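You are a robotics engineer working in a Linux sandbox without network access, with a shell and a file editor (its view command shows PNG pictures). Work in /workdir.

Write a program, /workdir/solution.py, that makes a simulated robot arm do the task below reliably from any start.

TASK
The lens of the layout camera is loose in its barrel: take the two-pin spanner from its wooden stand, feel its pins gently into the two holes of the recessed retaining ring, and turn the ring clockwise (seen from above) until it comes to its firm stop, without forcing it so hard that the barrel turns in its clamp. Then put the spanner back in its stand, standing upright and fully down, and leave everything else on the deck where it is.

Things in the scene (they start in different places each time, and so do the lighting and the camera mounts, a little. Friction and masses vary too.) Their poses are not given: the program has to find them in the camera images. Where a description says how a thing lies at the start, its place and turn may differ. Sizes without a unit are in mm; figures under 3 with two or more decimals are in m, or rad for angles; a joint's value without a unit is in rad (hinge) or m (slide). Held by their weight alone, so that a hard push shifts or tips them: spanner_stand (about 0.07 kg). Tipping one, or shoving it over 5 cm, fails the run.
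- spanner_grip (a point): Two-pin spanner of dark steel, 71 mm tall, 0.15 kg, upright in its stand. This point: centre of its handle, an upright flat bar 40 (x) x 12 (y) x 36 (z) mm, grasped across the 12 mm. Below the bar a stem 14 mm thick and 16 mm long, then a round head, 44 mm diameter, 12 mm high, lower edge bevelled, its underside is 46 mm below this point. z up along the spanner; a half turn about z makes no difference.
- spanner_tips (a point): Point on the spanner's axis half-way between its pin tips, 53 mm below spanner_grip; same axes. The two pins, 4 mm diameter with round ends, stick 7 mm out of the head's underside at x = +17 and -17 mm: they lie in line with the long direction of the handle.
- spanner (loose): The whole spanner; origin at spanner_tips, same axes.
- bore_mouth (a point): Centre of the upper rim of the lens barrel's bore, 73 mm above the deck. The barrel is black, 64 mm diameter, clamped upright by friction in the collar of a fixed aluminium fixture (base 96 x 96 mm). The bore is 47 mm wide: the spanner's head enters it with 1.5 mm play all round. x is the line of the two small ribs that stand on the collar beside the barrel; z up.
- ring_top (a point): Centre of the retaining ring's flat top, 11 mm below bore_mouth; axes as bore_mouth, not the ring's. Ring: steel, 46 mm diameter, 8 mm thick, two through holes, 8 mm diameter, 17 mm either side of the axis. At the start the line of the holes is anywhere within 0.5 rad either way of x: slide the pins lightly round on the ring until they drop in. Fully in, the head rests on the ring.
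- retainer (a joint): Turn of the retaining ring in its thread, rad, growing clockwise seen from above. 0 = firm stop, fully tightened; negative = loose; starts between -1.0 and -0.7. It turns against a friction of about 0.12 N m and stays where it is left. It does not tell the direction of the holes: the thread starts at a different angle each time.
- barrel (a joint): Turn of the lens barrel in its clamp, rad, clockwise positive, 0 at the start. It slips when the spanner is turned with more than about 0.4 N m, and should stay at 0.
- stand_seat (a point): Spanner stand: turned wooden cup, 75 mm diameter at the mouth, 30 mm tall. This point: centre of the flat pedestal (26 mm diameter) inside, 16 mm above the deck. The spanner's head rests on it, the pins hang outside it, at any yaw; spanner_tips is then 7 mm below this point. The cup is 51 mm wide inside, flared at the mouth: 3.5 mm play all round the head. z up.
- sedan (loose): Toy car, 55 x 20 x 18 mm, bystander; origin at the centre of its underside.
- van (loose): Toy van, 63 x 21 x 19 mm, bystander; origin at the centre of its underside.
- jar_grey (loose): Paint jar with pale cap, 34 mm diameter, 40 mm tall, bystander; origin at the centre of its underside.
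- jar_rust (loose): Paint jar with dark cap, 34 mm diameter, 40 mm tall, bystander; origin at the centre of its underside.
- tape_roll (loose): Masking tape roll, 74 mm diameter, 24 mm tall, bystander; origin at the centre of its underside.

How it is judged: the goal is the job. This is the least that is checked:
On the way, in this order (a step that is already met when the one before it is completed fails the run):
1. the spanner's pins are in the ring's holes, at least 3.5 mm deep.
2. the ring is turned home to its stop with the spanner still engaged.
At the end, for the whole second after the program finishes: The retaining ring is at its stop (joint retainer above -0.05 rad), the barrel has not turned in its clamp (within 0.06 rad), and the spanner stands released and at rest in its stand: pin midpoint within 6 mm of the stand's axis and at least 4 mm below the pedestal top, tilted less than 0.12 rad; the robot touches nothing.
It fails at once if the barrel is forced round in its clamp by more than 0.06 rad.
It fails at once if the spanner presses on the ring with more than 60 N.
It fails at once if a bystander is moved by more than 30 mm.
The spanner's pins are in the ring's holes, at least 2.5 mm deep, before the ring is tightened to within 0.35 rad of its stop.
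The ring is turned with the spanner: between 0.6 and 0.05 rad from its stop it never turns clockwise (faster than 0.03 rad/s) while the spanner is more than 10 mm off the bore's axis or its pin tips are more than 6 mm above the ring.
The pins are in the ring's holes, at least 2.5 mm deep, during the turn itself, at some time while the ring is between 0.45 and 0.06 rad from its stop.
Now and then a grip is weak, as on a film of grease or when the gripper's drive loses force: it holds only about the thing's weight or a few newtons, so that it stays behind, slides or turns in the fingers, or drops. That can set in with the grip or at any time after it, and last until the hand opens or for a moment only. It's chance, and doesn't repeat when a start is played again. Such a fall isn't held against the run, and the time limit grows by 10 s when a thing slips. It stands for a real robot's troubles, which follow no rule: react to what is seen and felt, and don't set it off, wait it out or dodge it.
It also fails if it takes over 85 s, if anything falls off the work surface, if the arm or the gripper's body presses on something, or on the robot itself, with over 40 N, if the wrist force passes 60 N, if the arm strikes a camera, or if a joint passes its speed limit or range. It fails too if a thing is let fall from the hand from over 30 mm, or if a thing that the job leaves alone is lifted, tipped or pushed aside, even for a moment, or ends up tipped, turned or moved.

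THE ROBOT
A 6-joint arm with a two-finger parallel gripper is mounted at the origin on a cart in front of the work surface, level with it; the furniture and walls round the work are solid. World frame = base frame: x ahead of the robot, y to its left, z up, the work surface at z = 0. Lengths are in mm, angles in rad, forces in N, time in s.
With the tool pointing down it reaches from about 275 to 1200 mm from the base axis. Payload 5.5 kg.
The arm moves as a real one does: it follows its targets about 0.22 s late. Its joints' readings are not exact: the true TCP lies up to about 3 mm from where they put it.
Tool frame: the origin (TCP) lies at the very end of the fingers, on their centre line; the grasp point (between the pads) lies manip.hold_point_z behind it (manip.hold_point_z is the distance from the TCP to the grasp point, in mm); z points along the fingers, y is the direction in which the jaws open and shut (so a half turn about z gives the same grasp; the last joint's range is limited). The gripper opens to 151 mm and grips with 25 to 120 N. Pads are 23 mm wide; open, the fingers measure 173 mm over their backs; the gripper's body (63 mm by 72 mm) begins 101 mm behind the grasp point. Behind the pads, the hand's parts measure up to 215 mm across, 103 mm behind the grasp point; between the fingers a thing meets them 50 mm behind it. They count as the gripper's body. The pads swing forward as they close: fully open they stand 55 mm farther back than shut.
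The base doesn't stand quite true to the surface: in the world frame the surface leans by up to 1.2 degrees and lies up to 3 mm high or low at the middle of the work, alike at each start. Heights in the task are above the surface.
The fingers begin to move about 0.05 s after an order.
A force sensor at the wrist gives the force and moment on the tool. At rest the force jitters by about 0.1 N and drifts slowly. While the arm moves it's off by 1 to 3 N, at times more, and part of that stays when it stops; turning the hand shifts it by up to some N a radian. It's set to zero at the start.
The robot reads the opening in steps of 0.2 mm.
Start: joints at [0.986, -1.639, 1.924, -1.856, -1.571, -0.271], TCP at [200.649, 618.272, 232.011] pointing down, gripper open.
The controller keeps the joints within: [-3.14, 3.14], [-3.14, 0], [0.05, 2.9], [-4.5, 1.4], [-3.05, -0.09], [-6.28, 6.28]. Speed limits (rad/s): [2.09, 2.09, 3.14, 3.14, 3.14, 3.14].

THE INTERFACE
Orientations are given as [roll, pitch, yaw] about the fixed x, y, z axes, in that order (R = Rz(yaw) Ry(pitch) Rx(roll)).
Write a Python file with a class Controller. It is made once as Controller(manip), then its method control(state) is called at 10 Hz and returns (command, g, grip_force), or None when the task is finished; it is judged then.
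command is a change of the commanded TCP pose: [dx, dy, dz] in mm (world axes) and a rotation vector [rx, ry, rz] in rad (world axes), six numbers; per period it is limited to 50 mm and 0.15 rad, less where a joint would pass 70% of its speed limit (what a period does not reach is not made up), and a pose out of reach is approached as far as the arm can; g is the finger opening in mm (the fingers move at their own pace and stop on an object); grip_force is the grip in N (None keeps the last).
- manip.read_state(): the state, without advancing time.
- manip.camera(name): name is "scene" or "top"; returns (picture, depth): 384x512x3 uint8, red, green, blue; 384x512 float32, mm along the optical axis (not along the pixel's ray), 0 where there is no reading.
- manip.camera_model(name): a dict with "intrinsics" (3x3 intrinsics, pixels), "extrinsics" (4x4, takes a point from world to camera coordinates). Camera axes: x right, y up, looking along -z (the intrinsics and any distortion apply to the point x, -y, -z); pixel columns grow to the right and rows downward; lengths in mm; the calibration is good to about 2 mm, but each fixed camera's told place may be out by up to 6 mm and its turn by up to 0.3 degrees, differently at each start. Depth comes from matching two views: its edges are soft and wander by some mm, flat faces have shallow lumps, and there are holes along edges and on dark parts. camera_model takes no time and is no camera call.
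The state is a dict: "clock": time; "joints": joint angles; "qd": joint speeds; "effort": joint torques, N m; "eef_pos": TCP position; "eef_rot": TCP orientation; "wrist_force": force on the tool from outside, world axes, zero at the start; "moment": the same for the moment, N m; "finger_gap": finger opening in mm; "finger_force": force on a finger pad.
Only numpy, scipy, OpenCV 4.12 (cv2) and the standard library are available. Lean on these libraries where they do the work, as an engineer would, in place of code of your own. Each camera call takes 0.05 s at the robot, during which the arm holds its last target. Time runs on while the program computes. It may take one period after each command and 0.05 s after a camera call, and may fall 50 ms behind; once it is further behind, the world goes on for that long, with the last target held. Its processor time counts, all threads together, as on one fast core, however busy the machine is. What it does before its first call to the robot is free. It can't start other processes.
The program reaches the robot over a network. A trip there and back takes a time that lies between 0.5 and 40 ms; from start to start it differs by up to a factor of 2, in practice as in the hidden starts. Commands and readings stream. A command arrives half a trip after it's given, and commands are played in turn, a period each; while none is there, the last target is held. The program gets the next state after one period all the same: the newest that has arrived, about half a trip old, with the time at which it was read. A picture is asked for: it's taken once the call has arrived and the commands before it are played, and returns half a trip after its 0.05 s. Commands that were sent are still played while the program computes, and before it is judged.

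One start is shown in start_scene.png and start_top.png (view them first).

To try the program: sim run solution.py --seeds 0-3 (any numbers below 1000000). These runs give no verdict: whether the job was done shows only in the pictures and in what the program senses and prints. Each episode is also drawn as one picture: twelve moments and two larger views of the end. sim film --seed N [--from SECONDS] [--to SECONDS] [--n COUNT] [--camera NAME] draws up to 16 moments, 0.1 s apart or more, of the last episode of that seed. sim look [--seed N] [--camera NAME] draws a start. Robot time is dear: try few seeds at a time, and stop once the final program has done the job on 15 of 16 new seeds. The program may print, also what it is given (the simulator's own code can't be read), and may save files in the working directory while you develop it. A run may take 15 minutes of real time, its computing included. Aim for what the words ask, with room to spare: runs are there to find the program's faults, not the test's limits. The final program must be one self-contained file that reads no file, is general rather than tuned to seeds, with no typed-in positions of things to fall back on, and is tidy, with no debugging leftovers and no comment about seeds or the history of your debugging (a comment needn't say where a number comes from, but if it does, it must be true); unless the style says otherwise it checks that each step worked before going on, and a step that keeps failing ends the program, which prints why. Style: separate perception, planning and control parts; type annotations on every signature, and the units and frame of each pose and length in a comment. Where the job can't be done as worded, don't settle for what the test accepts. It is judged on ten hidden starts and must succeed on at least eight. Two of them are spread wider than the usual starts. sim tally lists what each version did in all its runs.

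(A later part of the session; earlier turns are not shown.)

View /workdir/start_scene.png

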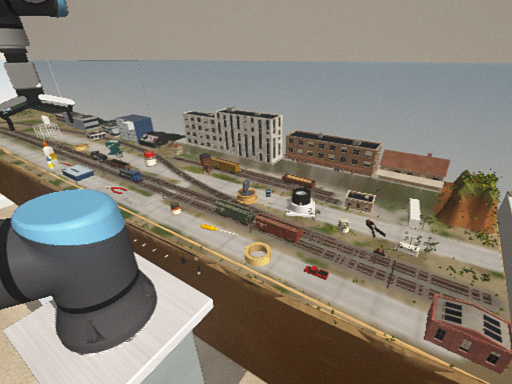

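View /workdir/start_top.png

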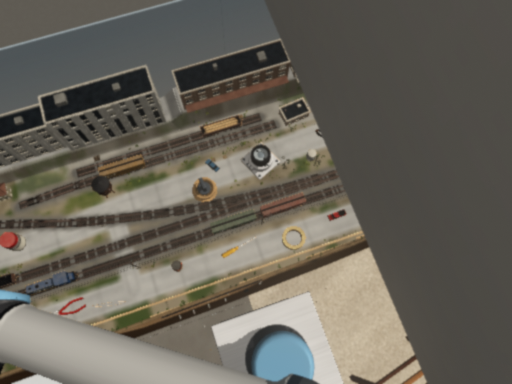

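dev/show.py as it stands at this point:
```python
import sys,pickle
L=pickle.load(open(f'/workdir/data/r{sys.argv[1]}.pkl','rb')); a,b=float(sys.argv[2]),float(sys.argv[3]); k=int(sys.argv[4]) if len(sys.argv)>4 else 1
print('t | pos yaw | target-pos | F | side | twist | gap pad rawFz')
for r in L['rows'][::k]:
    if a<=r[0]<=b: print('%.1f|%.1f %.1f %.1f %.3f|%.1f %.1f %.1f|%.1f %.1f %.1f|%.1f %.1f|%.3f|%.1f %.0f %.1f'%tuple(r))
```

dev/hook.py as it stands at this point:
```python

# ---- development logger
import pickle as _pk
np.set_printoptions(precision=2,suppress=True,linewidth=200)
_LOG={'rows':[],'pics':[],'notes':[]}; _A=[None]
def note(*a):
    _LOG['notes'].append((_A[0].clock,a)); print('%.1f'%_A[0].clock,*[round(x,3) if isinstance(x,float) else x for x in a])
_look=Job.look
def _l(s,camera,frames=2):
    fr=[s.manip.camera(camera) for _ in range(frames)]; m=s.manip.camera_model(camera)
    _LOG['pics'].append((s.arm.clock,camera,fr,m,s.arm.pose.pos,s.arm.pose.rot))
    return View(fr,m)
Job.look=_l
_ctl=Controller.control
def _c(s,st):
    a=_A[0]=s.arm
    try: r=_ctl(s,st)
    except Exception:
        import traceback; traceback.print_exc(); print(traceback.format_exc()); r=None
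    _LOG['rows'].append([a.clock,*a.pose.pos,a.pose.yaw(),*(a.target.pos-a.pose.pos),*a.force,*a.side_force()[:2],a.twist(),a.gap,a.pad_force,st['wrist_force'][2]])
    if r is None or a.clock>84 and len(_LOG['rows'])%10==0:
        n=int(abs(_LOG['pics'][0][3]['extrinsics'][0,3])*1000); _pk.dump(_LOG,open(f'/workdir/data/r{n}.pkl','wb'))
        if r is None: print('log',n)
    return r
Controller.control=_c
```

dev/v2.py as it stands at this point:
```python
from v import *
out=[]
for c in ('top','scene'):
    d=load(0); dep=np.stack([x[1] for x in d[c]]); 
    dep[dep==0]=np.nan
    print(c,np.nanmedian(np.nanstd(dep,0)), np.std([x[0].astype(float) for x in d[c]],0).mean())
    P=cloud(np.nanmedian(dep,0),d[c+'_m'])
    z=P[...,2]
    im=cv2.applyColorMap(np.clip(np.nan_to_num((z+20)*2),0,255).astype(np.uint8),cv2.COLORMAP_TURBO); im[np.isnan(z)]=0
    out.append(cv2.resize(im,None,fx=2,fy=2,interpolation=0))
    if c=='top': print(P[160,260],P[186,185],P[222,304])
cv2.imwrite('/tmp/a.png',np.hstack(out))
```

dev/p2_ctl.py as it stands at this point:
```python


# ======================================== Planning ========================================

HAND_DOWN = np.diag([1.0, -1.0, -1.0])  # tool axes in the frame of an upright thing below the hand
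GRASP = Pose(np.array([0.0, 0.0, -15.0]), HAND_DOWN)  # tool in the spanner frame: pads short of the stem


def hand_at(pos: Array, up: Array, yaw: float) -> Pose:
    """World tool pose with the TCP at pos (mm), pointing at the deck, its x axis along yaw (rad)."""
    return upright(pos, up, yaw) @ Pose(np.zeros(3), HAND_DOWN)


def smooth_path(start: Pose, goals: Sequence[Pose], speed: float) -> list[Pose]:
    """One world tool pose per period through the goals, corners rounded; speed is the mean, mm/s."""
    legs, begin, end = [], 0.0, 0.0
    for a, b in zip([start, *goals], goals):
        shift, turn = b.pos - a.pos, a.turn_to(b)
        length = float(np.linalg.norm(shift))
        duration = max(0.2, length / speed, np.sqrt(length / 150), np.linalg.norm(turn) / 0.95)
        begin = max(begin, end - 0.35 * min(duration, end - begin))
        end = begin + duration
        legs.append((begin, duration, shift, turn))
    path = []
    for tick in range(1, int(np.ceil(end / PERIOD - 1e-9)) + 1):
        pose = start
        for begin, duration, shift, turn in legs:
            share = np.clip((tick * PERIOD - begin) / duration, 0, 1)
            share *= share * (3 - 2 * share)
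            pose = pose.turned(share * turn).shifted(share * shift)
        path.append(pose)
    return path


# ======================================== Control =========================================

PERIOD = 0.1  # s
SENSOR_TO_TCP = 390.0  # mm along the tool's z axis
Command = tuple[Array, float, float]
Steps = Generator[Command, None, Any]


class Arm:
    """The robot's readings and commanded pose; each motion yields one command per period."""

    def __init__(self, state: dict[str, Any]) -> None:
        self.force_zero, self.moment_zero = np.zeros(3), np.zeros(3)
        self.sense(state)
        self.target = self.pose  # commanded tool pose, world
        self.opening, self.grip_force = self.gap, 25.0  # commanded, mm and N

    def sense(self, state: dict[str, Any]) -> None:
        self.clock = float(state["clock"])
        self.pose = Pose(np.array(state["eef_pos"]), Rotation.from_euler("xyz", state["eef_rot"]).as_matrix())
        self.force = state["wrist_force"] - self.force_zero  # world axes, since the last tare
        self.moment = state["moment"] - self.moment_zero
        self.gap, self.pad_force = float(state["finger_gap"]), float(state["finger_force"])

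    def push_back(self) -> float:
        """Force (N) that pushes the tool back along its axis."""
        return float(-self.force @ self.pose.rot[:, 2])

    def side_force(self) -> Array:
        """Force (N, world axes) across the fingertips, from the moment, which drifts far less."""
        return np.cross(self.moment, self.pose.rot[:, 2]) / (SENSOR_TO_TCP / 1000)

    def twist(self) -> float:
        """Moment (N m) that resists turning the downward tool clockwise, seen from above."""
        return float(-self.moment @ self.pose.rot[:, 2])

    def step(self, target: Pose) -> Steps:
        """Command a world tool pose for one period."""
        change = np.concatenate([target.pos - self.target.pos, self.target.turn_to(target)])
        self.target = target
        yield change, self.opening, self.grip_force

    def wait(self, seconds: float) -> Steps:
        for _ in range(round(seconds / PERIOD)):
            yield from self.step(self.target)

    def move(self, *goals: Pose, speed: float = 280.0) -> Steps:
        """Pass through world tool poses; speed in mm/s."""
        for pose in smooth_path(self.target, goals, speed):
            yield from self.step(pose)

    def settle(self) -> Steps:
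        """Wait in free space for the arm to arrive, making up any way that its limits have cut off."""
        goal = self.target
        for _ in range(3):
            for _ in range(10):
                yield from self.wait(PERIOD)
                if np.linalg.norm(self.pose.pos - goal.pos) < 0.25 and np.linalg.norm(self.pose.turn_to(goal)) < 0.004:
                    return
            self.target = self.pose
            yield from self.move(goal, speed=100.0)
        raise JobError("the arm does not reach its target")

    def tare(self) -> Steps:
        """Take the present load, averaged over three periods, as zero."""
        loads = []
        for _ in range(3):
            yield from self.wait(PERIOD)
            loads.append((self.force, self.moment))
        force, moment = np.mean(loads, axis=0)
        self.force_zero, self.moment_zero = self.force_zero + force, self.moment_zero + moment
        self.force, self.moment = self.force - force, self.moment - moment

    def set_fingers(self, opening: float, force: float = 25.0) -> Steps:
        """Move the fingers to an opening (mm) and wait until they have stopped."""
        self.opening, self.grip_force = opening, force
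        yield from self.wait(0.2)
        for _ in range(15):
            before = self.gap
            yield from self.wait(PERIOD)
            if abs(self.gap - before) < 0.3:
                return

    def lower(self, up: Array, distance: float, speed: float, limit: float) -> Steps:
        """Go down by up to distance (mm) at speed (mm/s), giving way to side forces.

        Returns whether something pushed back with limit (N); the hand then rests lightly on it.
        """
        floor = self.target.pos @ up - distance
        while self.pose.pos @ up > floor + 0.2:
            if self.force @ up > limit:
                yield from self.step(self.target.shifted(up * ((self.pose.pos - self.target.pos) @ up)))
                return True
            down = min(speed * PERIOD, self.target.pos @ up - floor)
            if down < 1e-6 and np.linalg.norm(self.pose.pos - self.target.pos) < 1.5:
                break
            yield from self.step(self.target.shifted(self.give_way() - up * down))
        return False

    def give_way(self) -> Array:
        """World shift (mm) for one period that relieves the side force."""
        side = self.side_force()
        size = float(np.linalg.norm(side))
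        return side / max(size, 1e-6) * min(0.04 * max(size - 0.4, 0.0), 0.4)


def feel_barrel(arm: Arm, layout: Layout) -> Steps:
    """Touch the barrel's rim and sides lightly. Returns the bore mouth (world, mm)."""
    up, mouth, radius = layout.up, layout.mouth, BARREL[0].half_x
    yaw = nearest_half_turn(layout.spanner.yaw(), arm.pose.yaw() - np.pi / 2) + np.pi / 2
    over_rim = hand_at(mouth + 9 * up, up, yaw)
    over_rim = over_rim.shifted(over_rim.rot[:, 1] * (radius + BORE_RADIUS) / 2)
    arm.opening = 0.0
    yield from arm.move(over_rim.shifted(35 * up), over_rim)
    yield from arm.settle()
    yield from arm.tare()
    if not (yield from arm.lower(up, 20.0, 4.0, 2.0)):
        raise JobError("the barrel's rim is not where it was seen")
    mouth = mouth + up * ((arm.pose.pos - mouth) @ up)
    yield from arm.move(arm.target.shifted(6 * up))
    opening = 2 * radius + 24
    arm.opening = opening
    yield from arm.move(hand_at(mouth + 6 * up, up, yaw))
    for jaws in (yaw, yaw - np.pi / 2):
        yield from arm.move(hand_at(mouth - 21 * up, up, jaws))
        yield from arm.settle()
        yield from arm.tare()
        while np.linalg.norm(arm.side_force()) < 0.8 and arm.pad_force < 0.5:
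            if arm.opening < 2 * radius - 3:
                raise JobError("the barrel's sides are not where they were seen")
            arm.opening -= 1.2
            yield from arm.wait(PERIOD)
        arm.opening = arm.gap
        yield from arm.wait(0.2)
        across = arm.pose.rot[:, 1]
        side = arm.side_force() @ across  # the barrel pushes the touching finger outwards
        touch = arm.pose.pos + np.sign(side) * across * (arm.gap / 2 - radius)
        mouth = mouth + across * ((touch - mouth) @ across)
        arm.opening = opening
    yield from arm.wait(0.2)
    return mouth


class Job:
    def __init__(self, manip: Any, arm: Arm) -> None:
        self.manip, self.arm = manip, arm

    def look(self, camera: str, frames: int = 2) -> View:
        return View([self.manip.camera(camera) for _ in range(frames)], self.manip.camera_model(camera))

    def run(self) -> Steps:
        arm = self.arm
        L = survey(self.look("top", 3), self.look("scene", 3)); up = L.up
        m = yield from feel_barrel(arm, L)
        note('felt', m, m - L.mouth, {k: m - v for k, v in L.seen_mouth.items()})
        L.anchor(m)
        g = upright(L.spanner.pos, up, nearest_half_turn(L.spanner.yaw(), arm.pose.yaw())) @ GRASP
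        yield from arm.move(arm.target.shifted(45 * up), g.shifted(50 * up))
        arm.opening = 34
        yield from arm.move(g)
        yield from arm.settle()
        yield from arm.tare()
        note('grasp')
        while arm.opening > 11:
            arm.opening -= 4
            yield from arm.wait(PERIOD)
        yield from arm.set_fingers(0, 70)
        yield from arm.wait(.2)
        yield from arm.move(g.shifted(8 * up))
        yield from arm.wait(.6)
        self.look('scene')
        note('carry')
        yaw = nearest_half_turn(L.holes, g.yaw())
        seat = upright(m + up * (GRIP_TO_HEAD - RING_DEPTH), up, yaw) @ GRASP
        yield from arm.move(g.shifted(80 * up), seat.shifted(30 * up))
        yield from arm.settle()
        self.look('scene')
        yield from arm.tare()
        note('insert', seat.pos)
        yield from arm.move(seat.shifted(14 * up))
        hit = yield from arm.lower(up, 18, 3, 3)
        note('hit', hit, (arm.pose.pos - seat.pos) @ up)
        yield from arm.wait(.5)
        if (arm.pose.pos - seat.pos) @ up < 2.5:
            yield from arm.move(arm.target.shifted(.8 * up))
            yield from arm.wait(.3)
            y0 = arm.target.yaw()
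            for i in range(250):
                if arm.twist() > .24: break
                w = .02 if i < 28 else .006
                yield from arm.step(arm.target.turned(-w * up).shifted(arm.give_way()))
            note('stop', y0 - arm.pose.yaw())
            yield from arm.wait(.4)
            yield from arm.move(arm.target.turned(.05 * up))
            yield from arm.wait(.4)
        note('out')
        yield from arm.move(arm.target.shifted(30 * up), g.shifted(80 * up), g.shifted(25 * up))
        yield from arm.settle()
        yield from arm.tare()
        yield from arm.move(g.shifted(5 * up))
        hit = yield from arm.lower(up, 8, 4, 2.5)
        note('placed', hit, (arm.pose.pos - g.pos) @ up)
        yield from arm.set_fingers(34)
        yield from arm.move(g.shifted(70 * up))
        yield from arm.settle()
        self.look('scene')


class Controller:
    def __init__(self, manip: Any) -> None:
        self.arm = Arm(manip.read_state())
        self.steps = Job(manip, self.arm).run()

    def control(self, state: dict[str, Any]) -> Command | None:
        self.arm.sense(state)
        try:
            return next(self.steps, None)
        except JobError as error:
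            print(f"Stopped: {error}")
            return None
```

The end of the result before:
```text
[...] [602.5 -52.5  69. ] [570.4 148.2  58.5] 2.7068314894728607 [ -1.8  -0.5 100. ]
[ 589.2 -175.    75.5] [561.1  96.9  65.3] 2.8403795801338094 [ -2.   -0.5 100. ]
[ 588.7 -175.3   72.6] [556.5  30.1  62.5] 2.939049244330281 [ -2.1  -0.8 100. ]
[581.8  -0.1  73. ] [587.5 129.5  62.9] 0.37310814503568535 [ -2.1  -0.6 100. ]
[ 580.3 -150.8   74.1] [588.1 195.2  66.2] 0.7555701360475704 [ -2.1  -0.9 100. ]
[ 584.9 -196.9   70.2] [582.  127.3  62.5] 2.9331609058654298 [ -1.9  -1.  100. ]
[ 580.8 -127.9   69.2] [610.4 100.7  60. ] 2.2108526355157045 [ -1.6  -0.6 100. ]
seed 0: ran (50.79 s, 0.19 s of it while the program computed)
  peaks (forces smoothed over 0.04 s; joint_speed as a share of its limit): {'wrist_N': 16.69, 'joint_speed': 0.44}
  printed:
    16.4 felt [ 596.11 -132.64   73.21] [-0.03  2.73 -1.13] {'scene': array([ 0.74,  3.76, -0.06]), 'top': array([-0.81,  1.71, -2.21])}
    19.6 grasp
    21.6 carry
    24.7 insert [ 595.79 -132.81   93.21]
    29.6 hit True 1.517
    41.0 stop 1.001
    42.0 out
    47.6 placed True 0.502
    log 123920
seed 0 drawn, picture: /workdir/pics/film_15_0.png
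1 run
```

```bash
cd /workdir/dev; python3 show.py 123920 5 16.5 3;  python3 show.py 123920 19.5 22; python3 show.py 123920 27 34.5; python3 show.py 123920 39.5 43;  python3 show.py 123920 46 49
```

View /workdir/pics/film_15_0.png

```text
t | pos yaw | target-pos | F | side | twist | gap pad rawFz
5.2|618.2 -118.8 83.8 2.214|0.0 0.0 -1.1|-0.1 -0.1 0.0|-0.0 -0.0|-0.008|0.0 0 0.0
5.5|618.2 -118.8 82.8 2.214|0.0 0.0 -1.4|-0.0 0.0 0.1|0.0 -0.0|-0.001|0.0 0 0.1
5.8|618.2 -118.8 81.6 2.214|0.0 0.0 -1.4|0.1 -0.0 0.2|0.0 -0.0|0.005|0.0 0 0.1
6.1|618.2 -118.8 80.5 2.214|0.0 -0.0 -1.4|0.1 0.2 0.1|0.0 -0.0|-0.000|-0.0 0 0.0
6.4|618.3 -118.7 79.2 2.214|0.0 -0.0 -1.4|0.3 0.2 -0.1|0.0 0.0|0.004|0.0 0 -0.1
6.7|618.3 -118.7 78.0 2.214|0.0 0.0 -1.4|0.1 0.1 0.1|0.0 0.0|0.016|0.0 0 0.1
7.0|618.3 -118.7 76.9 2.214|0.0 -0.0 -1.4|-0.0 0.2 0.1|-0.0 0.0|0.002|0.0 0 0.1
7.3|618.3 -118.7 75.6 2.214|0.0 0.0 -1.4|0.1 0.2 -0.1|0.0 0.0|0.010|0.0 0 -0.2
7.6|618.4 -118.7 74.5 2.214|0.0 0.0 -1.4|0.3 0.2 -0.1|0.0 0.0|-0.000|0.0 0 -0.1
7.9|618.6 -118.7 73.7 2.214|-0.2 -0.0 3.1|-6.6 3.8 15.0|-6.9 3.7|-0.005|0.0 8 14.9
8.2|618.3 -118.8 76.1 2.214|-9.9 -7.4 3.4|0.0 0.4 -0.0|0.0 0.1|-0.008|1.5 0 -0.0
8.5|610.0 -125.1 79.3 2.214|-13.9 -10.3 -0.1|-0.1 -0.0 0.4|0.1 0.0|-0.006|49.0 0 0.4
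8.8|598.0 -134.1 78.4 2.214|-1.6 -1.1 -20.6|0.5 -0.1 0.4|-0.1 -0.0|-0.003|87.9 0 0.4
9.1|596.6 -135.2 62.1 2.214|-0.1 0.0 -9.9|-0.0 -0.3 -0.0|-0.0 -0.0|0.007|87.9 0 -0.1
9.4|596.4 -135.1 53.0 2.214|0.1 -0.0 -0.9|0.2 0.1 -0.0|0.0 -0.0|0.003|87.9 0 -0.0
9.7|596.5 -135.2 52.3 2.214|0.0 -0.0 -0.1|0.0 -0.1 0.0|0.0 -0.0|0.011|87.9 0 0.0
10.0|596.5 -135.2 52.2 2.214|-0.0 -0.0 -0.0|0.0 0.0 -0.0|0.0 -0.1|-0.009|87.2 0 -0.1
10.3|596.5 -135.2 52.2 2.214|0.0 -0.0 0.0|0.1 -0.1 0.0|0.0 -0.0|-0.011|83.5 0 -0.0
10.6|596.5 -135.2 52.2 2.214|0.0 -0.0 0.0|-0.0 -0.0 -0.0|0.0 -0.0|0.003|80.1 0 -0.0
10.9|596.5 -135.2 52.2 2.214|-0.0 -0.0 -0.0|0.1 0.1 0.0|0.0 -0.0|-0.009|76.4 0 -0.0
11.2|596.5 -135.2 52.2 2.214|0.0 -0.0 -0.0|0.0 -0.0 -0.1|-0.0 0.0|0.002|72.8 0 -0.1
11.5|596.5 -135.2 52.2 2.214|0.0 -0.0 -0.0|0.1 0.0 -0.0|0.0 -0.0|-0.004|69.1 0 -0.1
11.8|596.8 -135.0 52.4 2.214|-0.3 -0.1 -0.2|0.7 1.3 0.6|0.5 1.2|0.023|66.6 1 0.5
12.1|596.5 -135.2 52.2 2.210|0.1 0.1 -0.0|0.1 0.2 0.1|-0.0 -0.0|-0.007|83.7 0 0.1
12.4|596.6 -135.1 52.2 2.094|0.3 0.2 -0.0|-0.1 0.3 -0.3|-0.0 0.0|-0.011|87.9 0 -0.4
12.7|596.8 -134.9 52.2 1.793|0.4 0.3 -0.0|-0.1 0.0 -0.2|0.0 0.0|0.011|87.9 0 -0.2
13.0|597.2 -134.7 52.2 1.392|0.4 0.3 0.0|1.1 -0.1 0.5|0.1 0.0|-0.003|87.9 0 0.4
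13.3|597.5 -134.4 52.2 1.000|0.3 0.2 -0.0|0.4 0.6 -0.7|0.1 0.0|-0.003|87.9 0 -0.7
13.6|597.7 -134.3 52.2 0.730|0.1 0.0 -0.0|1.0 0.0 -0.2|0.1 0.0|-0.012|87.9 0 -0.2
13.9|597.8 -134.2 52.2 0.652|0.0 -0.0 -0.0|0.8 0.3 0.1|0.1 0.0|-0.006|87.9 0 0.1
14.2|597.8 -134.2 52.2 0.644|-0.0 -0.0 -0.0|0.8 0.3 0.1|0.1 -0.0|-0.004|87.9 0 0.1
14.5|597.8 -134.2 52.2 0.643|0.0 -0.0 0.0|0.1 -0.1 -0.0|0.0 0.0|-0.013|86.0 0 0.0
14.8|597.8 -134.2 52.2 0.643|-0.0 -0.0 -0.0|0.1 -0.1 -0.1|0.0 0.0|0.012|82.4 0 0.0
15.1|597.8 -134.2 52.2 0.643|0.0 -0.0 -0.0|0.0 -0.1 -0.0|0.1 0.0|0.002|78.7 0 0.1
15.4|597.8 -134.2 52.2 0.643|-0.0 -0.0 -0.0|0.0 -0.1 -0.0|0.0 0.0|-0.004|75.3 0 0.1
15.7|597.8 -134.2 52.2 0.643|-0.0 -0.0 -0.0|0.1 -0.1 0.1|-0.0 0.0|0.010|71.6 0 0.1
16.0|597.8 -134.2 52.2 0.643|0.0 -0.0 -0.0|-4.0 4.1 6.5|-4.4 4.6|-0.011|68.0 3 6.6
16.3|597.7 -134.1 52.2 0.643|0.1 -0.2 0.1|-0.3 0.3 -0.1|-0.2 0.3|0.015|69.5 0 -0.0
t | pos yaw | target-pos | F | side | twist | gap pad rawFz
19.6|611.7 122.1 49.7 0.643|0.0 -0.0 -0.0|0.1 0.0 0.1|-0.0 -0.0|-0.002|34.0 0 -0.0
19.7|611.7 122.1 49.6 0.643|-0.0 -0.0 -0.0|0.0 -0.0 0.0|0.0 0.0|-0.002|32.4 0 -0.1
19.8|611.7 122.1 49.6 0.643|-0.0 -0.0 -0.0|-0.0 -0.0 0.0|-0.0 0.0|0.003|28.4 0 -0.0
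19.9|611.7 122.1 49.6 0.643|0.0 -0.0 -0.0|0.0 -0.0 0.1|0.0 0.0|0.006|24.6 0 0.0
20.0|611.7 122.1 49.6 0.643|0.0 -0.0 -0.0|0.1 -0.1 0.0|-0.0 0.0|-0.004|20.5 0 -0.0
20.1|611.8 122.1 49.7 0.643|-0.0 -0.0 -0.0|0.1 -0.1 0.2|-0.1 0.1|-0.011|16.5 0 0.1
20.2|611.8 122.1 49.7 0.643|-0.0 -0.0 -0.0|0.5 -1.6 1.5|0.0 -0.5|0.023|12.5 1 1.4
20.3|612.0 122.0 49.9 0.643|-0.3 0.0 -0.3|-3.2 -0.3 17.2|-3.0 0.2|0.003|9.8 55 17.1
20.4|612.3 122.0 50.2 0.643|-0.6 0.0 -0.5|-0.1 -0.1 6.3|-0.0 0.1|0.000|9.0 71 6.2
20.5|612.4 122.0 50.2 0.643|-0.6 0.0 -0.6|-0.1 -0.0 6.4|-0.0 0.1|0.011|9.0 71 6.3
20.6|612.3 122.0 50.2 0.643|-0.6 0.0 -0.5|-0.0 -0.0 6.4|-0.0 0.1|-0.017|9.0 71 6.3
20.7|612.3 122.0 50.2 0.643|-0.6 0.0 2.7|-0.1 0.0 6.3|-0.0 0.1|-0.008|9.0 71 6.2
20.8|612.3 122.0 50.2 0.643|-0.7 -0.0 7.1|0.1 -0.1 5.5|0.2 0.1|-0.005|9.0 71 5.4
20.9|611.7 122.0 50.5 0.643|-0.1 -0.1 7.2|-0.0 -0.2 -1.9|-0.1 0.0|-0.011|9.0 70 -1.9
21.0|611.5 122.1 52.4 0.643|0.1 -0.1 5.2|0.3 -0.3 -1.7|-0.0 -0.0|0.003|9.0 70 -1.8
21.1|611.6 122.0 54.9 0.643|0.1 -0.0 2.8|0.4 -0.2 -1.3|0.0 -0.0|0.000|9.0 70 -1.4
21.2|611.6 122.0 56.3 0.643|0.0 -0.0 1.3|0.0 -0.1 -1.2|0.0 -0.0|-0.009|9.0 70 -1.2
21.3|611.5 122.0 57.0 0.643|0.1 -0.0 0.6|0.1 0.1 -1.2|-0.0 0.0|-0.006|9.0 70 -1.3
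21.4|611.5 122.0 57.3 0.643|0.1 -0.0 0.3|-0.1 0.1 -1.2|-0.0 0.0|-0.002|9.0 70 -1.3
21.5|611.5 122.0 57.4 0.643|0.1 -0.0 0.2|0.0 0.1 -1.4|0.0 0.0|0.005|9.0 70 -1.5
21.6|611.5 122.0 57.5 0.643|0.1 -0.1 4.2|0.1 0.2 -1.4|0.0 0.0|-0.004|9.0 70 -1.5
21.8|611.5 122.0 57.5 0.643|-0.1 -0.1 14.6|0.2 0.1 -1.6|0.0 0.1|-0.004|9.0 70 -1.6
21.9|611.3 122.0 58.4 0.643|-0.2 -0.3 28.0|0.2 0.3 -1.7|0.0 -0.0|0.006|9.0 70 -1.8
t | pos yaw | target-pos | F | side | twist | gap pad rawFz
27.0|595.8 -133.0 102.3 -0.432|-0.1 0.0 -1.1|0.9 -0.8 1.7|1.1 -0.6|0.011|9.0 70 0.2
27.1|595.8 -133.0 102.1 -0.432|-0.0 0.1 -1.2|1.5 -0.8 0.4|1.6 -0.9|-0.004|9.0 70 -1.2
27.2|595.9 -133.0 101.8 -0.432|-0.0 0.0 -1.2|1.5 -1.0 0.5|1.9 -1.0|0.008|9.0 70 -1.0
27.3|595.9 -133.0 101.5 -0.432|0.0 0.0 -1.2|1.8 -0.9 0.4|2.0 -1.0|0.001|9.0 70 -1.1
27.4|596.0 -133.0 101.2 -0.432|0.0 0.0 -1.2|1.7 -0.9 0.7|2.0 -0.9|-0.002|9.0 70 -0.9
27.5|596.0 -133.1 100.9 -0.432|0.0 0.0 -1.2|1.8 -0.6 0.8|1.9 -0.9|-0.008|9.0 70 -0.7
27.6|596.1 -133.1 100.6 -0.432|0.1 -0.0 -1.1|1.5 -0.7 0.7|1.8 -0.8|0.008|9.0 70 -0.9
27.7|596.1 -133.1 100.3 -0.432|0.1 -0.0 -1.1|1.2 -0.6 0.7|1.6 -0.8|0.008|9.0 70 -0.8
27.8|596.2 -133.1 99.9 -0.432|0.1 -0.0 -1.1|1.3 -0.6 0.7|1.5 -0.7|0.008|9.0 70 -0.8
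27.9|596.2 -133.1 99.6 -0.432|0.1 -0.0 -1.1|1.2 -0.7 0.5|1.4 -0.6|-0.004|9.0 70 -1.0
28.0|596.2 -133.1 99.3 -0.432|0.1 -0.0 -1.1|0.9 -0.6 0.5|1.3 -0.6|0.009|9.0 70 -1.0
28.1|596.3 -133.1 99.0 -0.432|0.1 -0.0 -1.1|0.9 -0.5 0.4|1.1 -0.5|-0.001|9.0 70 -1.1
28.2|596.3 -133.1 98.7 -0.432|0.1 -0.0 -1.1|0.7 -0.3 0.4|1.1 -0.5|0.002|9.0 70 -1.2
28.3|596.3 -133.2 98.4 -0.432|0.1 -0.0 -1.1|0.6 -0.4 0.4|1.0 -0.5|0.001|9.0 70 -1.1
28.4|596.4 -133.2 98.1 -0.432|0.1 -0.0 -1.0|0.7 -0.5 0.5|0.9 -0.4|0.011|9.0 70 -1.1
28.5|596.4 -133.2 97.8 -0.432|0.1 -0.0 -1.0|0.6 -0.5 0.4|0.8 -0.4|-0.015|9.0 70 -1.1
28.6|596.4 -133.2 97.5 -0.432|0.1 -0.0 -1.0|0.6 -0.4 0.2|0.8 -0.4|0.001|9.0 70 -1.3
28.7|596.4 -133.2 97.1 -0.432|0.1 -0.0 -1.0|0.6 -0.2 0.3|0.8 -0.3|0.007|9.0 70 -1.2
28.8|596.4 -133.2 96.8 -0.432|0.1 -0.0 -1.0|0.5 -0.2 0.4|0.7 -0.3|-0.002|9.0 70 -1.1
28.9|596.4 -133.2 96.5 -0.432|0.1 -0.0 -1.0|0.4 -0.2 0.4|0.6 -0.3|-0.008|9.0 70 -1.1
29.0|596.5 -133.2 96.2 -0.432|0.1 -0.0 -1.0|0.6 -0.2 0.4|0.6 -0.3|-0.009|9.0 70 -1.1
29.1|596.5 -133.2 95.9 -0.432|0.1 -0.0 -1.0|0.4 -0.3 0.4|0.5 -0.3|-0.005|9.0 70 -1.1
29.2|596.5 -133.2 95.6 -0.432|0.1 -0.0 -1.0|0.3 -0.4 0.3|0.5 -0.3|0.013|9.0 70 -1.2
29.3|596.5 -133.2 95.3 -0.432|0.1 -0.0 -1.0|0.2 -0.3 0.4|0.5 -0.2|0.000|9.0 70 -1.1
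29.4|596.5 -133.2 95.0 -0.432|0.1 -0.0 -1.0|0.3 -0.4 0.4|0.5 -0.2|0.006|9.0 70 -1.1
29.5|596.6 -133.2 94.8 -0.432|-0.0 0.0 -0.0|-1.0 0.3 4.0|-0.6 0.3|-0.009|9.0 71 2.5
29.6|596.8 -133.3 94.7 -0.432|-0.2 0.1 0.1|-1.7 0.8 7.3|-1.4 0.7|0.006|9.0 71 5.7
29.7|596.8 -133.3 94.8 -0.432|-0.2 0.1 0.1|-1.3 0.5 5.8|-1.1 0.6|-0.012|9.0 71 4.3
29.8|596.7 -133.3 94.8 -0.432|-0.2 0.1 -0.0|-0.3 0.1 3.2|-0.1 -0.0|0.003|9.0 71 1.6
29.9|596.7 -133.3 94.8 -0.432|-0.1 0.1 -0.0|0.2 -0.1 1.8|0.4 -0.2|0.007|9.0 70 0.3
30.0|596.7 -133.3 94.9 -0.432|-0.1 0.0 -0.0|0.1 -0.1 1.7|0.3 -0.1|-0.012|9.0 70 0.2
30.1|596.6 -133.2 94.9 -0.432|-0.1 0.0 0.4|0.1 -0.2 1.5|0.3 -0.2|0.004|9.0 70 0.0
30.2|596.6 -133.2 94.9 -0.432|-0.1 0.0 0.8|0.0 -0.2 1.4|0.3 -0.2|0.011|9.0 70 -0.1
30.3|596.6 -133.2 94.9 -0.432|0.0 -0.0 0.7|0.2 -0.1 0.3|0.3 -0.1|0.008|9.0 70 -1.2
30.4|596.5 -133.2 95.1 -0.432|0.0 -0.0 0.5|0.5 -0.3 -0.1|0.5 -0.3|-0.016|9.0 70 -1.6
30.5|596.5 -133.2 95.3 -0.432|0.1 -0.0 0.3|0.4 -0.2 -0.1|0.5 -0.2|0.007|9.0 70 -1.6
30.6|596.5 -133.2 95.4 -0.432|0.1 -0.0 0.2|0.4 -0.3 -0.1|0.5 -0.3|-0.002|9.0 70 -1.6
30.7|596.5 -133.2 95.5 -0.432|0.1 -0.1 0.1|0.3 -0.2 -0.1|0.5 -0.3|0.006|9.0 70 -1.6
30.8|596.5 -133.2 95.5 -0.437|0.1 -0.0 0.1|0.2 -0.3 0.2|0.4 -0.3|0.012|9.0 70 -1.3
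30.9|596.5 -133.2 95.5 -0.449|0.1 -0.1 0.1|0.1 -0.5 0.2|0.4 -0.3|0.017|9.0 70 -1.3
31.0|596.5 -133.2 95.5 -0.465|0.1 -0.0 0.1|0.2 -0.2 0.0|0.4 -0.3|0.002|9.0 70 -1.5
31.1|596.5 -133.2 95.5 -0.484|0.1 -0.0 0.1|0.0 -0.4 0.0|0.3 -0.3|-0.003|9.0 70 -1.5
31.2|596.5 -133.2 95.5 -0.503|0.1 -0.1 0.1|0.1 -0.2 0.2|0.2 -0.2|-0.004|9.0 70 -1.3
31.3|596.5 -133.2 95.5 -0.523|0.1 -0.1 0.1|0.2 0.1 -0.2|0.1 -0.1|-0.005|9.0 70 -1.7
31.4|596.5 -133.2 95.5 -0.543|0.1 -0.1 0.1|-0.1 -0.2 0.3|0.0 -0.2|0.011|9.0 70 -1.2
31.5|596.5 -133.2 95.5 -0.563|0.1 -0.1 0.1|-0.8 -0.7 0.4|-0.4 -0.8|0.016|9.0 70 -1.1
31.6|596.4 -133.3 95.5 -0.583|0.1 -0.0 0.1|-1.0 -1.2 0.4|-0.9 -1.2|0.122|9.0 70 -1.1
31.7|596.4 -133.3 95.5 -0.603|0.1 -0.1 0.1|-1.2 -1.2 0.1|-0.9 -1.3|0.108|9.0 70 -1.4
31.8|596.4 -133.3 95.5 -0.623|0.1 -0.1 0.1|-0.9 -1.4 0.4|-0.9 -1.5|0.121|9.0 70 -1.1
31.9|596.4 -133.3 95.5 -0.643|0.1 -0.1 0.1|-0.8 -1.6 -0.1|-0.8 -1.5|0.133|9.0 70 -1.6
32.0|596.4 -133.4 95.5 -0.663|0.1 -0.1 0.1|-1.1 -1.3 0.2|-0.8 -1.6|0.138|9.0 70 -1.3
32.1|596.3 -133.4 95.5 -0.683|0.1 -0.1 0.1|-0.8 -1.3 -0.1|-0.7 -1.5|0.143|9.0 70 -1.6
32.2|596.3 -133.5 95.5 -0.703|0.1 -0.1 0.1|-0.7 -1.3 0.1|-0.6 -1.2|0.131|9.0 70 -1.5
32.3|596.3 -133.5 95.5 -0.723|0.1 -0.1 0.1|-0.2 -1.3 -0.3|-0.5 -1.0|0.122|9.0 70 -1.8
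32.4|596.3 -133.5 95.5 -0.743|0.1 -0.1 0.1|-0.5 -0.7 0.1|-0.4 -0.9|0.122|9.0 70 -1.4
32.5|596.3 -133.5 95.5 -0.763|0.1 -0.1 0.1|-0.4 -0.7 -0.1|-0.3 -0.8|0.135|9.0 70 -1.6
32.6|596.3 -133.5 95.5 -0.783|0.1 -0.1 0.1|-0.5 -1.2 0.2|-0.3 -0.7|0.135|9.0 70 -1.3
32.7|596.3 -133.6 95.5 -0.803|0.1 -0.1 0.1|-0.3 -0.8 0.1|-0.3 -0.7|0.134|9.0 70 -1.4
32.8|596.3 -133.6 95.5 -0.823|0.1 -0.1 0.1|-0.6 -0.9 0.2|-0.3 -0.6|0.134|9.0 70 -1.3
32.9|596.2 -133.6 95.5 -0.843|0.1 -0.1 0.1|-0.5 -0.9 0.0|-0.4 -0.6|0.125|9.0 70 -1.5
33.0|596.2 -133.6 95.5 -0.863|0.1 -0.1 0.1|-0.8 -0.9 0.2|-0.4 -0.6|0.111|9.0 70 -1.3
33.1|596.2 -133.6 95.5 -0.883|0.1 -0.1 0.1|-0.5 -0.5 0.3|-0.5 -0.6|0.118|9.0 70 -1.2
33.2|596.2 -133.6 95.5 -0.903|0.1 -0.1 0.1|-0.3 -0.4 0.3|-0.6 -0.5|0.130|9.0 70 -1.2
33.3|596.2 -133.6 95.5 -0.922|0.1 -0.1 0.1|-0.7 -0.4 0.3|-0.7 -0.5|0.127|9.0 70 -1.2
33.4|596.2 -133.6 95.5 -0.943|0.1 -0.1 0.1|-0.8 -0.8 0.4|-0.7 -0.5|0.134|9.0 70 -1.1
33.5|596.2 -133.7 95.5 -0.962|0.1 -0.1 0.1|-1.2 -0.5 0.5|-0.7 -0.5|0.129|9.0 70 -1.1
33.6|596.2 -133.7 95.5 -0.979|0.1 -0.1 0.1|-0.7 -0.8 0.4|-0.6 -0.6|0.127|9.0 70 -1.1
33.7|596.1 -133.7 95.5 -0.991|0.1 -0.1 0.1|-0.8 -0.8 0.4|-0.6 -0.6|0.128|9.0 70 -1.2
33.8|596.1 -133.7 95.5 -0.999|0.1 -0.1 0.1|-0.4 -0.8 0.4|-0.6 -0.6|0.128|9.0 70 -1.1
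33.9|596.1 -133.7 95.5 -1.006|0.1 -0.1 0.1|-0.6 -1.1 0.5|-0.5 -0.6|0.126|9.0 70 -1.1
34.0|596.1 -133.7 95.5 -1.013|0.1 -0.1 0.1|-0.7 -1.0 0.3|-0.4 -0.6|0.121|9.0 70 -1.2
34.1|596.1 -133.7 95.5 -1.019|0.1 -0.1 0.1|-0.7 -0.7 0.3|-0.4 -0.5|0.125|9.0 70 -1.3
34.2|596.1 -133.7 95.5 -1.025|0.1 -0.1 0.1|-0.7 -0.8 0.1|-0.4 -0.5|0.136|9.0 70 -1.4
34.3|596.1 -133.8 95.5 -1.031|0.1 -0.1 0.1|-0.7 -0.7 0.0|-0.4 -0.5|0.121|9.0 70 -1.5
34.4|596.1 -133.8 95.5 -1.037|0.1 -0.1 0.1|-0.5 -0.9 0.1|-0.3 -0.5|0.129|9.0 70 -1.4
t | pos yaw | target-pos | F | side | twist | gap pad rawFz
39.5|595.8 -133.9 95.5 -1.343|0.1 -0.1 0.1|-1.1 -0.5 0.2|-0.5 -0.2|0.119|9.0 70 -1.3
39.6|595.8 -133.9 95.5 -1.349|0.1 -0.1 0.1|-0.8 -0.3 0.5|-0.5 -0.1|0.127|9.0 70 -1.0
39.7|595.8 -133.9 95.5 -1.355|0.1 -0.1 0.1|-0.8 -0.5 0.3|-0.5 -0.1|0.122|9.0 70 -1.2
39.8|595.8 -133.9 95.5 -1.361|0.1 -0.1 0.1|-1.1 -0.7 0.3|-0.5 -0.2|0.118|9.0 70 -1.2
39.9|595.8 -133.9 95.5 -1.367|0.1 -0.1 0.1|-0.9 -0.6 0.6|-0.5 -0.2|0.123|9.0 70 -0.9
40.0|595.8 -133.9 95.5 -1.373|0.1 -0.1 0.1|-0.9 -0.5 0.3|-0.5 -0.2|0.120|9.0 70 -1.3
40.1|595.8 -133.9 95.5 -1.379|0.1 -0.1 0.1|-1.1 -0.6 0.3|-0.5 -0.1|0.121|9.0 70 -1.2
40.2|595.8 -133.9 95.5 -1.385|0.1 -0.1 0.1|-0.9 -0.6 0.3|-0.5 -0.2|0.114|9.0 70 -1.2
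40.3|595.8 -133.9 95.5 -1.391|0.1 -0.1 0.1|-0.9 -0.4 0.1|-0.4 -0.2|0.121|9.0 70 -1.4
40.4|595.8 -133.9 95.5 -1.397|0.1 -0.1 0.1|-1.1 -0.4 0.4|-0.5 -0.2|0.128|9.0 70 -1.1
40.5|595.8 -133.9 95.5 -1.403|0.1 -0.1 0.1|-0.9 -0.7 0.3|-0.5 -0.2|0.130|9.0 70 -1.2
40.6|595.8 -133.9 95.5 -1.409|0.1 -0.1 0.1|-0.9 -0.4 0.2|-0.5 -0.2|0.130|9.0 70 -1.3
40.7|595.8 -133.9 95.5 -1.415|0.1 -0.1 0.1|-1.0 -0.7 0.5|-0.4 -0.2|0.117|9.0 70 -1.0
40.8|595.8 -133.9 95.5 -1.421|0.1 -0.1 0.1|-1.0 -0.5 0.3|-0.5 -0.2|0.125|9.0 70 -1.2
40.9|595.8 -133.9 95.5 -1.427|0.1 -0.1 0.1|-1.2 -0.6 0.4|-0.6 -0.2|0.202|9.0 70 -1.1
41.0|595.8 -133.9 95.5 -1.433|0.1 -0.1 0.1|-1.2 -0.5 0.5|-0.7 -0.3|0.264|9.0 70 -1.0
41.1|595.8 -133.9 95.5 -1.439|0.1 -0.1 0.1|-1.2 -0.6 0.6|-0.7 -0.2|0.333|9.0 70 -0.9
41.2|595.7 -133.9 95.5 -1.444|0.2 -0.1 0.1|-1.2 -0.7 0.4|-0.7 -0.3|0.400|9.0 70 -1.1
41.3|595.7 -133.9 95.5 -1.446|0.2 -0.1 0.1|-1.0 -0.6 0.5|-0.7 -0.3|0.402|9.0 70 -1.1
41.4|595.7 -133.9 95.5 -1.447|0.2 -0.1 0.1|-1.1 -0.6 0.5|-0.7 -0.3|0.387|9.0 70 -1.1
41.5|595.7 -133.9 95.5 -1.447|0.2 -0.1 0.1|-1.1 -0.6 0.4|-0.7 -0.3|0.378|9.0 70 -1.1
41.6|595.7 -133.9 95.5 -1.442|0.2 -0.1 0.1|-0.8 -0.7 0.3|-0.5 -0.2|0.272|9.0 70 -1.2
41.7|595.7 -133.9 95.5 -1.427|0.2 -0.1 0.1|-0.8 -0.7 0.1|-0.4 -0.2|0.062|9.0 70 -1.4
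41.8|595.8 -133.9 95.5 -1.413|0.1 -0.1 0.1|-0.8 -0.7 -0.1|-0.1 -0.3|-0.004|9.0 70 -1.6
41.9|595.8 -133.9 95.5 -1.405|0.1 -0.1 0.1|-0.4 -0.6 0.1|0.1 -0.2|-0.009|9.0 70 -1.4
42.0|595.8 -133.9 95.5 -1.401|0.0 -0.1 3.9|-0.4 -0.6 0.0|0.0 -0.2|-0.003|9.0 70 -1.5
42.1|595.8 -133.9 95.5 -1.399|-0.1 -0.2 12.7|-0.4 -0.6 -0.1|0.1 -0.2|0.008|9.0 70 -1.6
42.2|595.7 -133.9 96.3 -1.399|-0.2 -0.3 21.6|0.1 -0.3 -0.6|0.1 -0.3|-0.010|9.0 70 -2.1
42.3|595.6 -133.9 99.7 -1.398|-0.0 1.6 25.0|-0.2 -0.9 -0.5|0.1 -0.4|-0.013|9.0 70 -2.0
42.4|595.5 -133.9 106.0 -1.398|0.3 6.5 19.7|-0.7 -0.5 -0.4|-0.1 -0.1|-0.012|9.0 70 -1.9
42.5|595.6 -133.6 113.5 -1.394|0.7 13.7 12.3|-0.8 -1.1 0.1|-0.1 -0.2|0.008|9.0 70 -1.4
42.6|595.7 -131.9 119.6 -1.379|1.1 22.0 6.4|-0.5 -0.8 0.8|-0.1 -0.3|-0.012|9.0 70 -0.7
42.7|595.9 -127.9 123.0 -1.348|1.6 30.0 3.2|-0.5 -1.1 0.8|-0.1 -0.3|-0.008|9.0 70 -0.7
42.8|596.2 -121.6 124.6 -1.297|2.1 37.4 1.8|0.4 -0.6 0.2|-0.1 -0.3|0.004|9.0 70 -1.4
42.9|596.7 -112.9 125.3 -1.228|2.5 43.8 1.3|-0.5 -0.3 -0.9|-0.1 -0.2|-0.012|9.0 70 -2.4
t | pos yaw | target-pos | F | side | twist | gap pad rawFz
46.0|611.5 121.9 70.6 0.643|0.2 0.1 -16.0|0.2 0.0 0.3|-0.0 0.0|0.007|9.0 70 -1.1
46.1|611.5 121.9 65.3 0.643|0.2 0.1 -11.1|0.0 -0.3 -0.1|0.0 0.0|-0.019|9.0 70 -1.5
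46.2|611.4 122.0 60.2 0.643|0.3 0.0 -6.4|0.3 -0.1 -0.2|0.0 0.0|0.002|9.0 70 -1.6
46.3|611.4 122.0 57.0 0.643|0.3 0.0 -3.6|0.3 -0.1 -0.7|-0.0 -0.0|0.001|9.0 70 -2.1
46.4|611.4 122.0 55.3 0.643|0.2 -0.0 -2.3|0.2 0.3 -0.3|-0.0 0.0|-0.001|9.0 70 -1.7
46.5|611.5 122.0 54.3 0.643|0.2 0.0 -1.7|0.1 0.2 -0.3|0.0 -0.0|-0.010|9.0 70 -1.7
46.6|611.5 122.1 53.7 0.643|0.2 -0.0 -1.4|0.3 -0.1 -0.1|-0.0 0.0|-0.013|9.0 70 -1.5
46.7|611.5 122.1 53.2 0.643|0.2 -0.0 -1.3|0.1 0.2 0.2|0.0 0.0|0.006|9.0 70 -1.2
46.8|611.5 122.1 52.7 0.643|0.2 -0.0 -1.3|0.1 0.1 0.2|-0.0 0.0|-0.020|9.0 70 -1.2
46.9|611.6 122.1 52.3 0.643|0.2 -0.0 -1.3|0.2 0.2 0.1|0.0 0.0|-0.008|9.0 70 -1.3
47.0|611.6 122.1 51.9 0.643|0.2 -0.0 -1.3|0.1 0.1 -0.0|-0.0 0.0|-0.003|9.0 70 -1.5
47.1|611.6 122.1 51.5 0.643|0.2 -0.0 -1.3|0.0 0.1 0.1|-0.0 0.0|-0.009|9.0 70 -1.3
47.2|611.6 122.1 51.1 0.643|0.2 -0.0 -1.3|0.1 0.2 -0.1|0.0 0.0|-0.001|9.0 70 -1.5
47.3|611.6 122.1 50.7 0.643|0.2 -0.0 -1.3|0.3 0.2 0.1|-0.0 0.0|-0.005|9.0 70 -1.3
47.4|611.6 122.1 50.3 0.643|0.2 -0.0 -1.3|0.2 0.2 0.2|-0.0 0.0|-0.010|9.0 70 -1.2
47.5|611.9 122.1 50.2 0.643|-0.1 -0.0 -0.0|-2.1 -0.1 8.2|-2.2 0.2|-0.019|9.0 71 6.8
47.6|612.2 122.0 50.1 0.643|-0.4 0.0 0.1|-3.6 0.2 13.1|-3.5 0.2|-0.018|9.0 72 11.7
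47.7|612.2 122.0 50.2 0.643|-0.5 0.0 0.0|0.5 0.2 0.4|0.2 0.1|-0.014|10.8 36 -1.0
47.8|611.8 122.1 49.9 0.643|-0.0 -0.0 0.3|0.1 -0.1 1.5|-0.0 -0.0|-0.007|25.9 0 0.1
47.9|611.7 122.1 50.1 0.643|-0.0 -0.0 0.1|0.2 0.1 1.4|0.0 0.0|-0.009|34.0 0 -0.0
48.0|611.7 122.1 50.1 0.643|-0.1 -0.0 4.1|0.1 0.1 1.4|-0.0 0.0|-0.012|34.0 0 -0.0
48.1|611.7 122.1 50.2 0.643|-0.2 -0.1 14.5|0.4 0.0 1.2|-0.0 -0.0|-0.010|34.0 0 -0.2
48.2|611.6 122.1 51.1 0.643|-0.3 -0.2 27.7|0.4 -0.1 0.9|-0.0 0.0|-0.012|34.0 0 -0.5
48.3|611.5 122.0 54.9 0.643|-0.4 -0.3 39.1|0.3 -0.2 0.6|-0.0 -0.0|-0.019|34.0 0 -0.8
48.4|611.4 121.9 62.8 0.643|-0.6 -0.4 44.7|0.8 0.4 0.7|0.0 0.0|-0.009|34.0 0 -0.7
48.5|611.4 121.8 74.2 0.643|-0.7 -0.4 42.7|-0.2 -0.3 1.6|-0.0 -0.0|0.006|34.0 0 0.2
48.6|611.4 121.7 87.4 0.643|-0.8 -0.3 32.3|0.3 -1.3 1.8|-0.0 -0.0|-0.005|34.0 0 0.4
48.7|611.3 121.6 100.0 0.643|-0.7 -0.1 19.7|0.1 -0.7 1.8|-0.0 0.0|0.002|34.0 0 0.4
48.8|611.2 121.5 109.6 0.643|-0.6 -0.1 10.0|-0.2 -0.0 1.6|-0.0 0.0|-0.004|34.0 0 0.2
48.9|611.0 121.5 115.1 0.643|-0.4 -0.0 4.5|0.3 -0.3 1.7|-0.0 -0.0|-0.006|34.0 0 0.3
```

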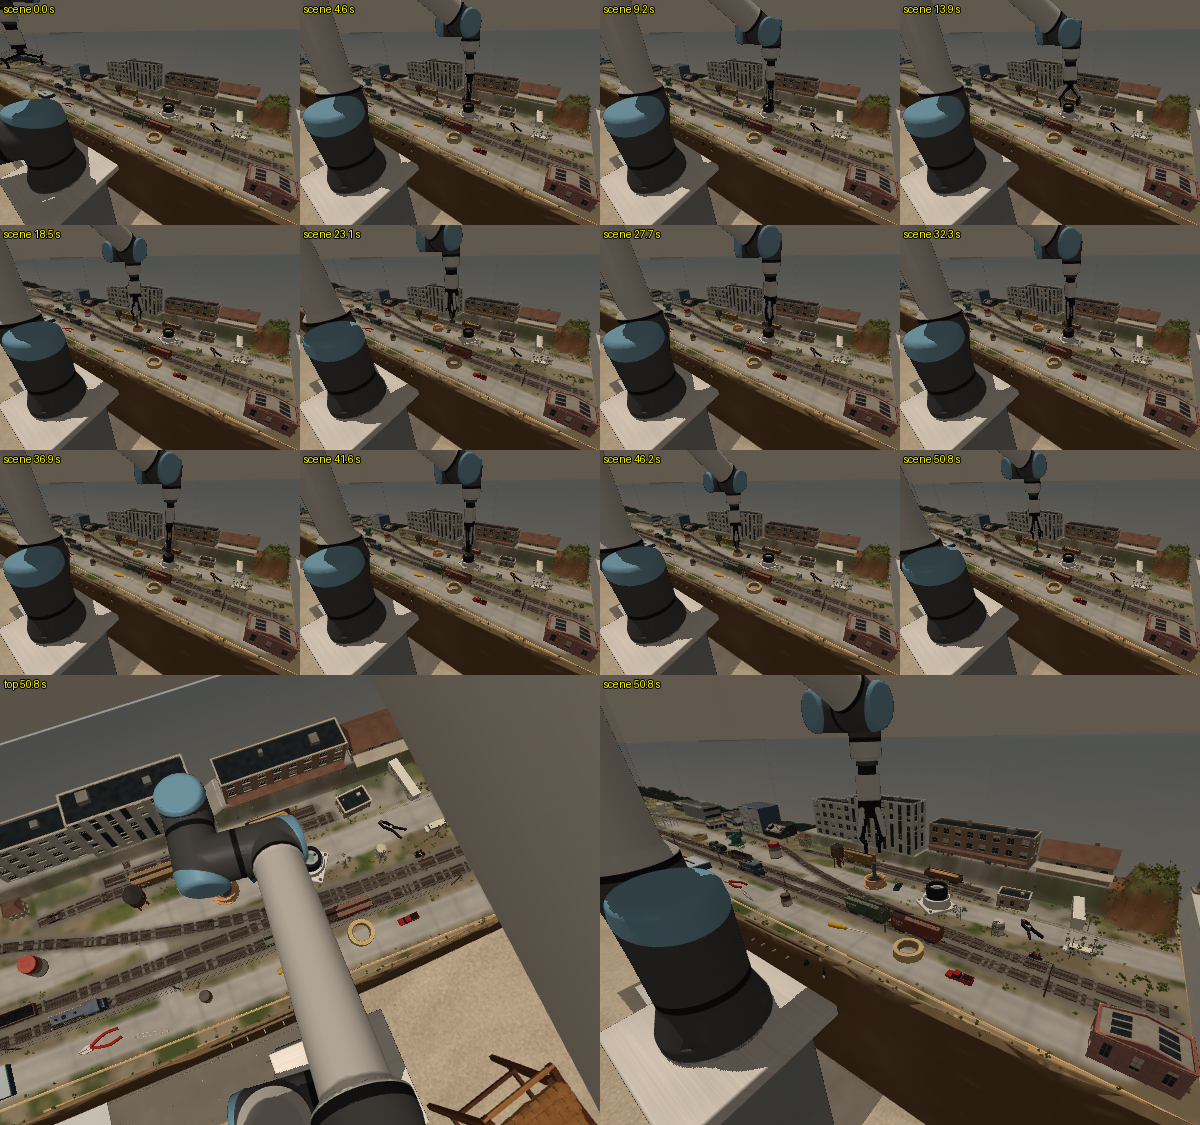

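```bash
cd /workdir/dev; cat > t5.py <<'E'
import sys,pickle
exec(open('p0_head.py').read()+open('p1_perc.py').read()+open('p2_ctl.py').read())
np.set_printoptions(precision=2,suppress=True,linewidth=200)
rows=[]
for n in sys.argv[1:]:
  L=pickle.load(open(f'/workdir/data/r{n}.pkl','rb'))
  off=[a for t,a in L['notes'] if a[0]=='felt'][0][3]['scene']; row=[]
  for t,c,fr,m,p,r in L['pics'][2:4]:
    v=View(fr,m); v.pose=v.pose.shifted(off); T=Pose(p,r); S=T@GRASP.inverse()
    hid=[((Part(-40,0,11.5,15),),T)]
    f=fit_dark_solid(v,(SPANNER,S),hid,reach=6,move_axes=S.rot.T[[0,2]],turn_axes=[S.rot[:,1]])
    print(t,S.local(f.pose.pos),S.local(f.pose.apply(np.array([0,0,-40.]))),S.turn_to(f.pose)@S.rot,f.edges,f.surface)
    u,w=v.project(S.pos)[:2].round().astype(int); R=22;K=10; a=cv2.resize(v.colour[w-R:w+R,u-R:u+R,::-1].astype(np.uint8),None,fx=K,fy=K,interpolation=cv2.INTER_CUBIC)
    for q in v.project(outline_samples(v,(SPANNER,S),hid)[0]): cv2.circle(a,(int((q[0]-u+R+.5)*K),int((q[1]-w+R+.5)*K)),1,(0,255,0),-1)
    d=v.depth[w-R:w+R,u-R:u+R]-v.project(S.pos)[2]; im=cv2.applyColorMap(np.clip(np.nan_to_num(d)*1.5+128,0,255).astype(np.uint8),cv2.COLORMAP_TURBO); im[np.isnan(d)]=0
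    row+=[a,cv2.resize(im,None,fx=K,fy=K,interpolation=0)]
  rows.append(np.hstack(row))
cv2.imwrite('/tmp/a.png',np.vstack(rows))
E
python3 - <<'E'
s=open('p2_ctl.py').read()
s=s.replace("if arm.twist() > .24: break","if arm.twist() > .2: break").replace("w = .02 if i < 28 else .006","w = .02 if i < 30 else .006")
s=s.replace("""            yield from arm.wait(.4)
            yield from arm.move(arm.target.turned(.05 * up))""","""            yield from arm.step(arm.target.turned(up * (arm.target.turn_to(arm.pose) @ up + .003)))
            yield from arm.wait(.6)
            yield from arm.move(arm.target.turned(.08 * up))""")
s=s.replace("seat.shifted(30 * up))","seat.shifted(50 * up))").replace("g.shifted(80 * up), seat","g.shifted(95 * up), seat")
open('p2_ctl.py','w').write(s)
E
cat p0_head.py p1_perc.py p2_ctl.py hook.py > run.py; cd ..; sim run dev/run.py --seeds 1-5
```

```text
seed 1: stopped at 59.60 s: the force at the wrist passed 60 N (59.6 s, 0.19 s of it while the program computed)
  peaks (forces smoothed over 0.04 s; joint_speed as a share of its limit): {'wrist_N': 60.53, 'joint_speed': 0.55}
  printed:
    15.4 felt [ 600.99 -103.88   73.49] [ 3.14 -2.94  2.51] {'scene': array([0.04, 1.08, 1.97]), 'top': array([ 6.24, -6.97,  3.05])}
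    18.5 grasp
    20.7 carry
    23.7 insert [ 600.61 -104.08   93.49]
    30.2 hit False -3.223
    56.2 stop 1.904
    57.5 out
seed 2: ran (39.33 s, 0.19 s of it while the program computed)
  peaks (forces smoothed over 0.04 s; joint_speed as a share of its limit): {'wrist_N': 14.12, 'joint_speed': 0.45}
  printed:
    16.6 felt [ 590.28 -259.62   72.25] [ 0.4  -1.64 -0.02] {'scene': array([ 3.21, -3.35,  3.71]), 'top': array([-2.4 ,  0.06, -3.75])}
    20.4 grasp
    22.4 carry
    26.1 insert [ 589.87 -259.81   92.24]
    30.6 hit True 3.04
    31.1 out
    36.2 placed True 0.594
    log 121164
seed 3: ran (51.44 s, 0.21 s of it while the program computed)
  peaks (forces smoothed over 0.04 s; joint_speed as a share of its limit): {'wrist_N': 13.08, 'joint_speed': 0.45}
  printed:
    17.3 felt [ 602.49 -271.64   72.39] [ 1.89  1.13 -2.35] {'scene': array([ 1.12, -1.91,  1.81]), 'top': array([ 2.66,  4.18, -6.51])}
    20.9 grasp
    22.9 carry
    26.6 insert [ 602.12 -271.7    92.39]
    32.2 hit True -0.559
    41.9 stop 0.921
    43.1 out
    48.2 placed True 0.458
    log 110099
seed 4: ran (48.81 s, 0.18 s of it while the program computed)
  peaks (forces smoothed over 0.04 s; joint_speed as a share of its limit): {'wrist_N': 12.04, 'joint_speed': 0.44}
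  printed:
    15.0 felt [ 612.42 -197.35   73.15] [ 6.09 -1.63  2.02] {'scene': array([ 2.89, -2.35,  1.43]), 'top': array([ 9.29, -0.91,  2.6 ])}
    18.8 grasp
    20.8 carry
    24.5 insert [ 612.1  -197.47   93.14]
    29.6 hit True 1.271
    38.6 stop 0.885
    39.9 out
    45.6 placed True 0.499
    log 130638
seed 5: ran (51.03 s, 0.18 s of it while the program computed)
  peaks (forces smoothed over 0.04 s; joint_speed as a share of its limit): {'wrist_N': 13.9, 'joint_speed': 0.44}
  printed:
    15.2 felt [602.15 -52.67  73.76] [-0.43 -0.28  4.78] {'scene': array([-2.28, -2.75,  3.12]), 'top': array([1.43, 2.18, 6.43])}
    18.3 grasp
    20.3 carry
    23.5 insert [601.79 -52.78  93.75]
    28.8 hit True 0.589
    41.7 stop 1.119
    43.0 out
    47.8 placed True 0.454
    log 113773
seed 1 drawn, picture: /workdir/pics/film_20_1.png
seed 2 drawn, picture: /workdir/pics/film_20_2.png
seed 3 drawn, picture: /workdir/pics/film_20_3.png
seed 4 drawn, picture: /workdir/pics/film_20_4.png
seed 5 drawn, picture: /workdir/pics/film_20_5.png
5 run
```

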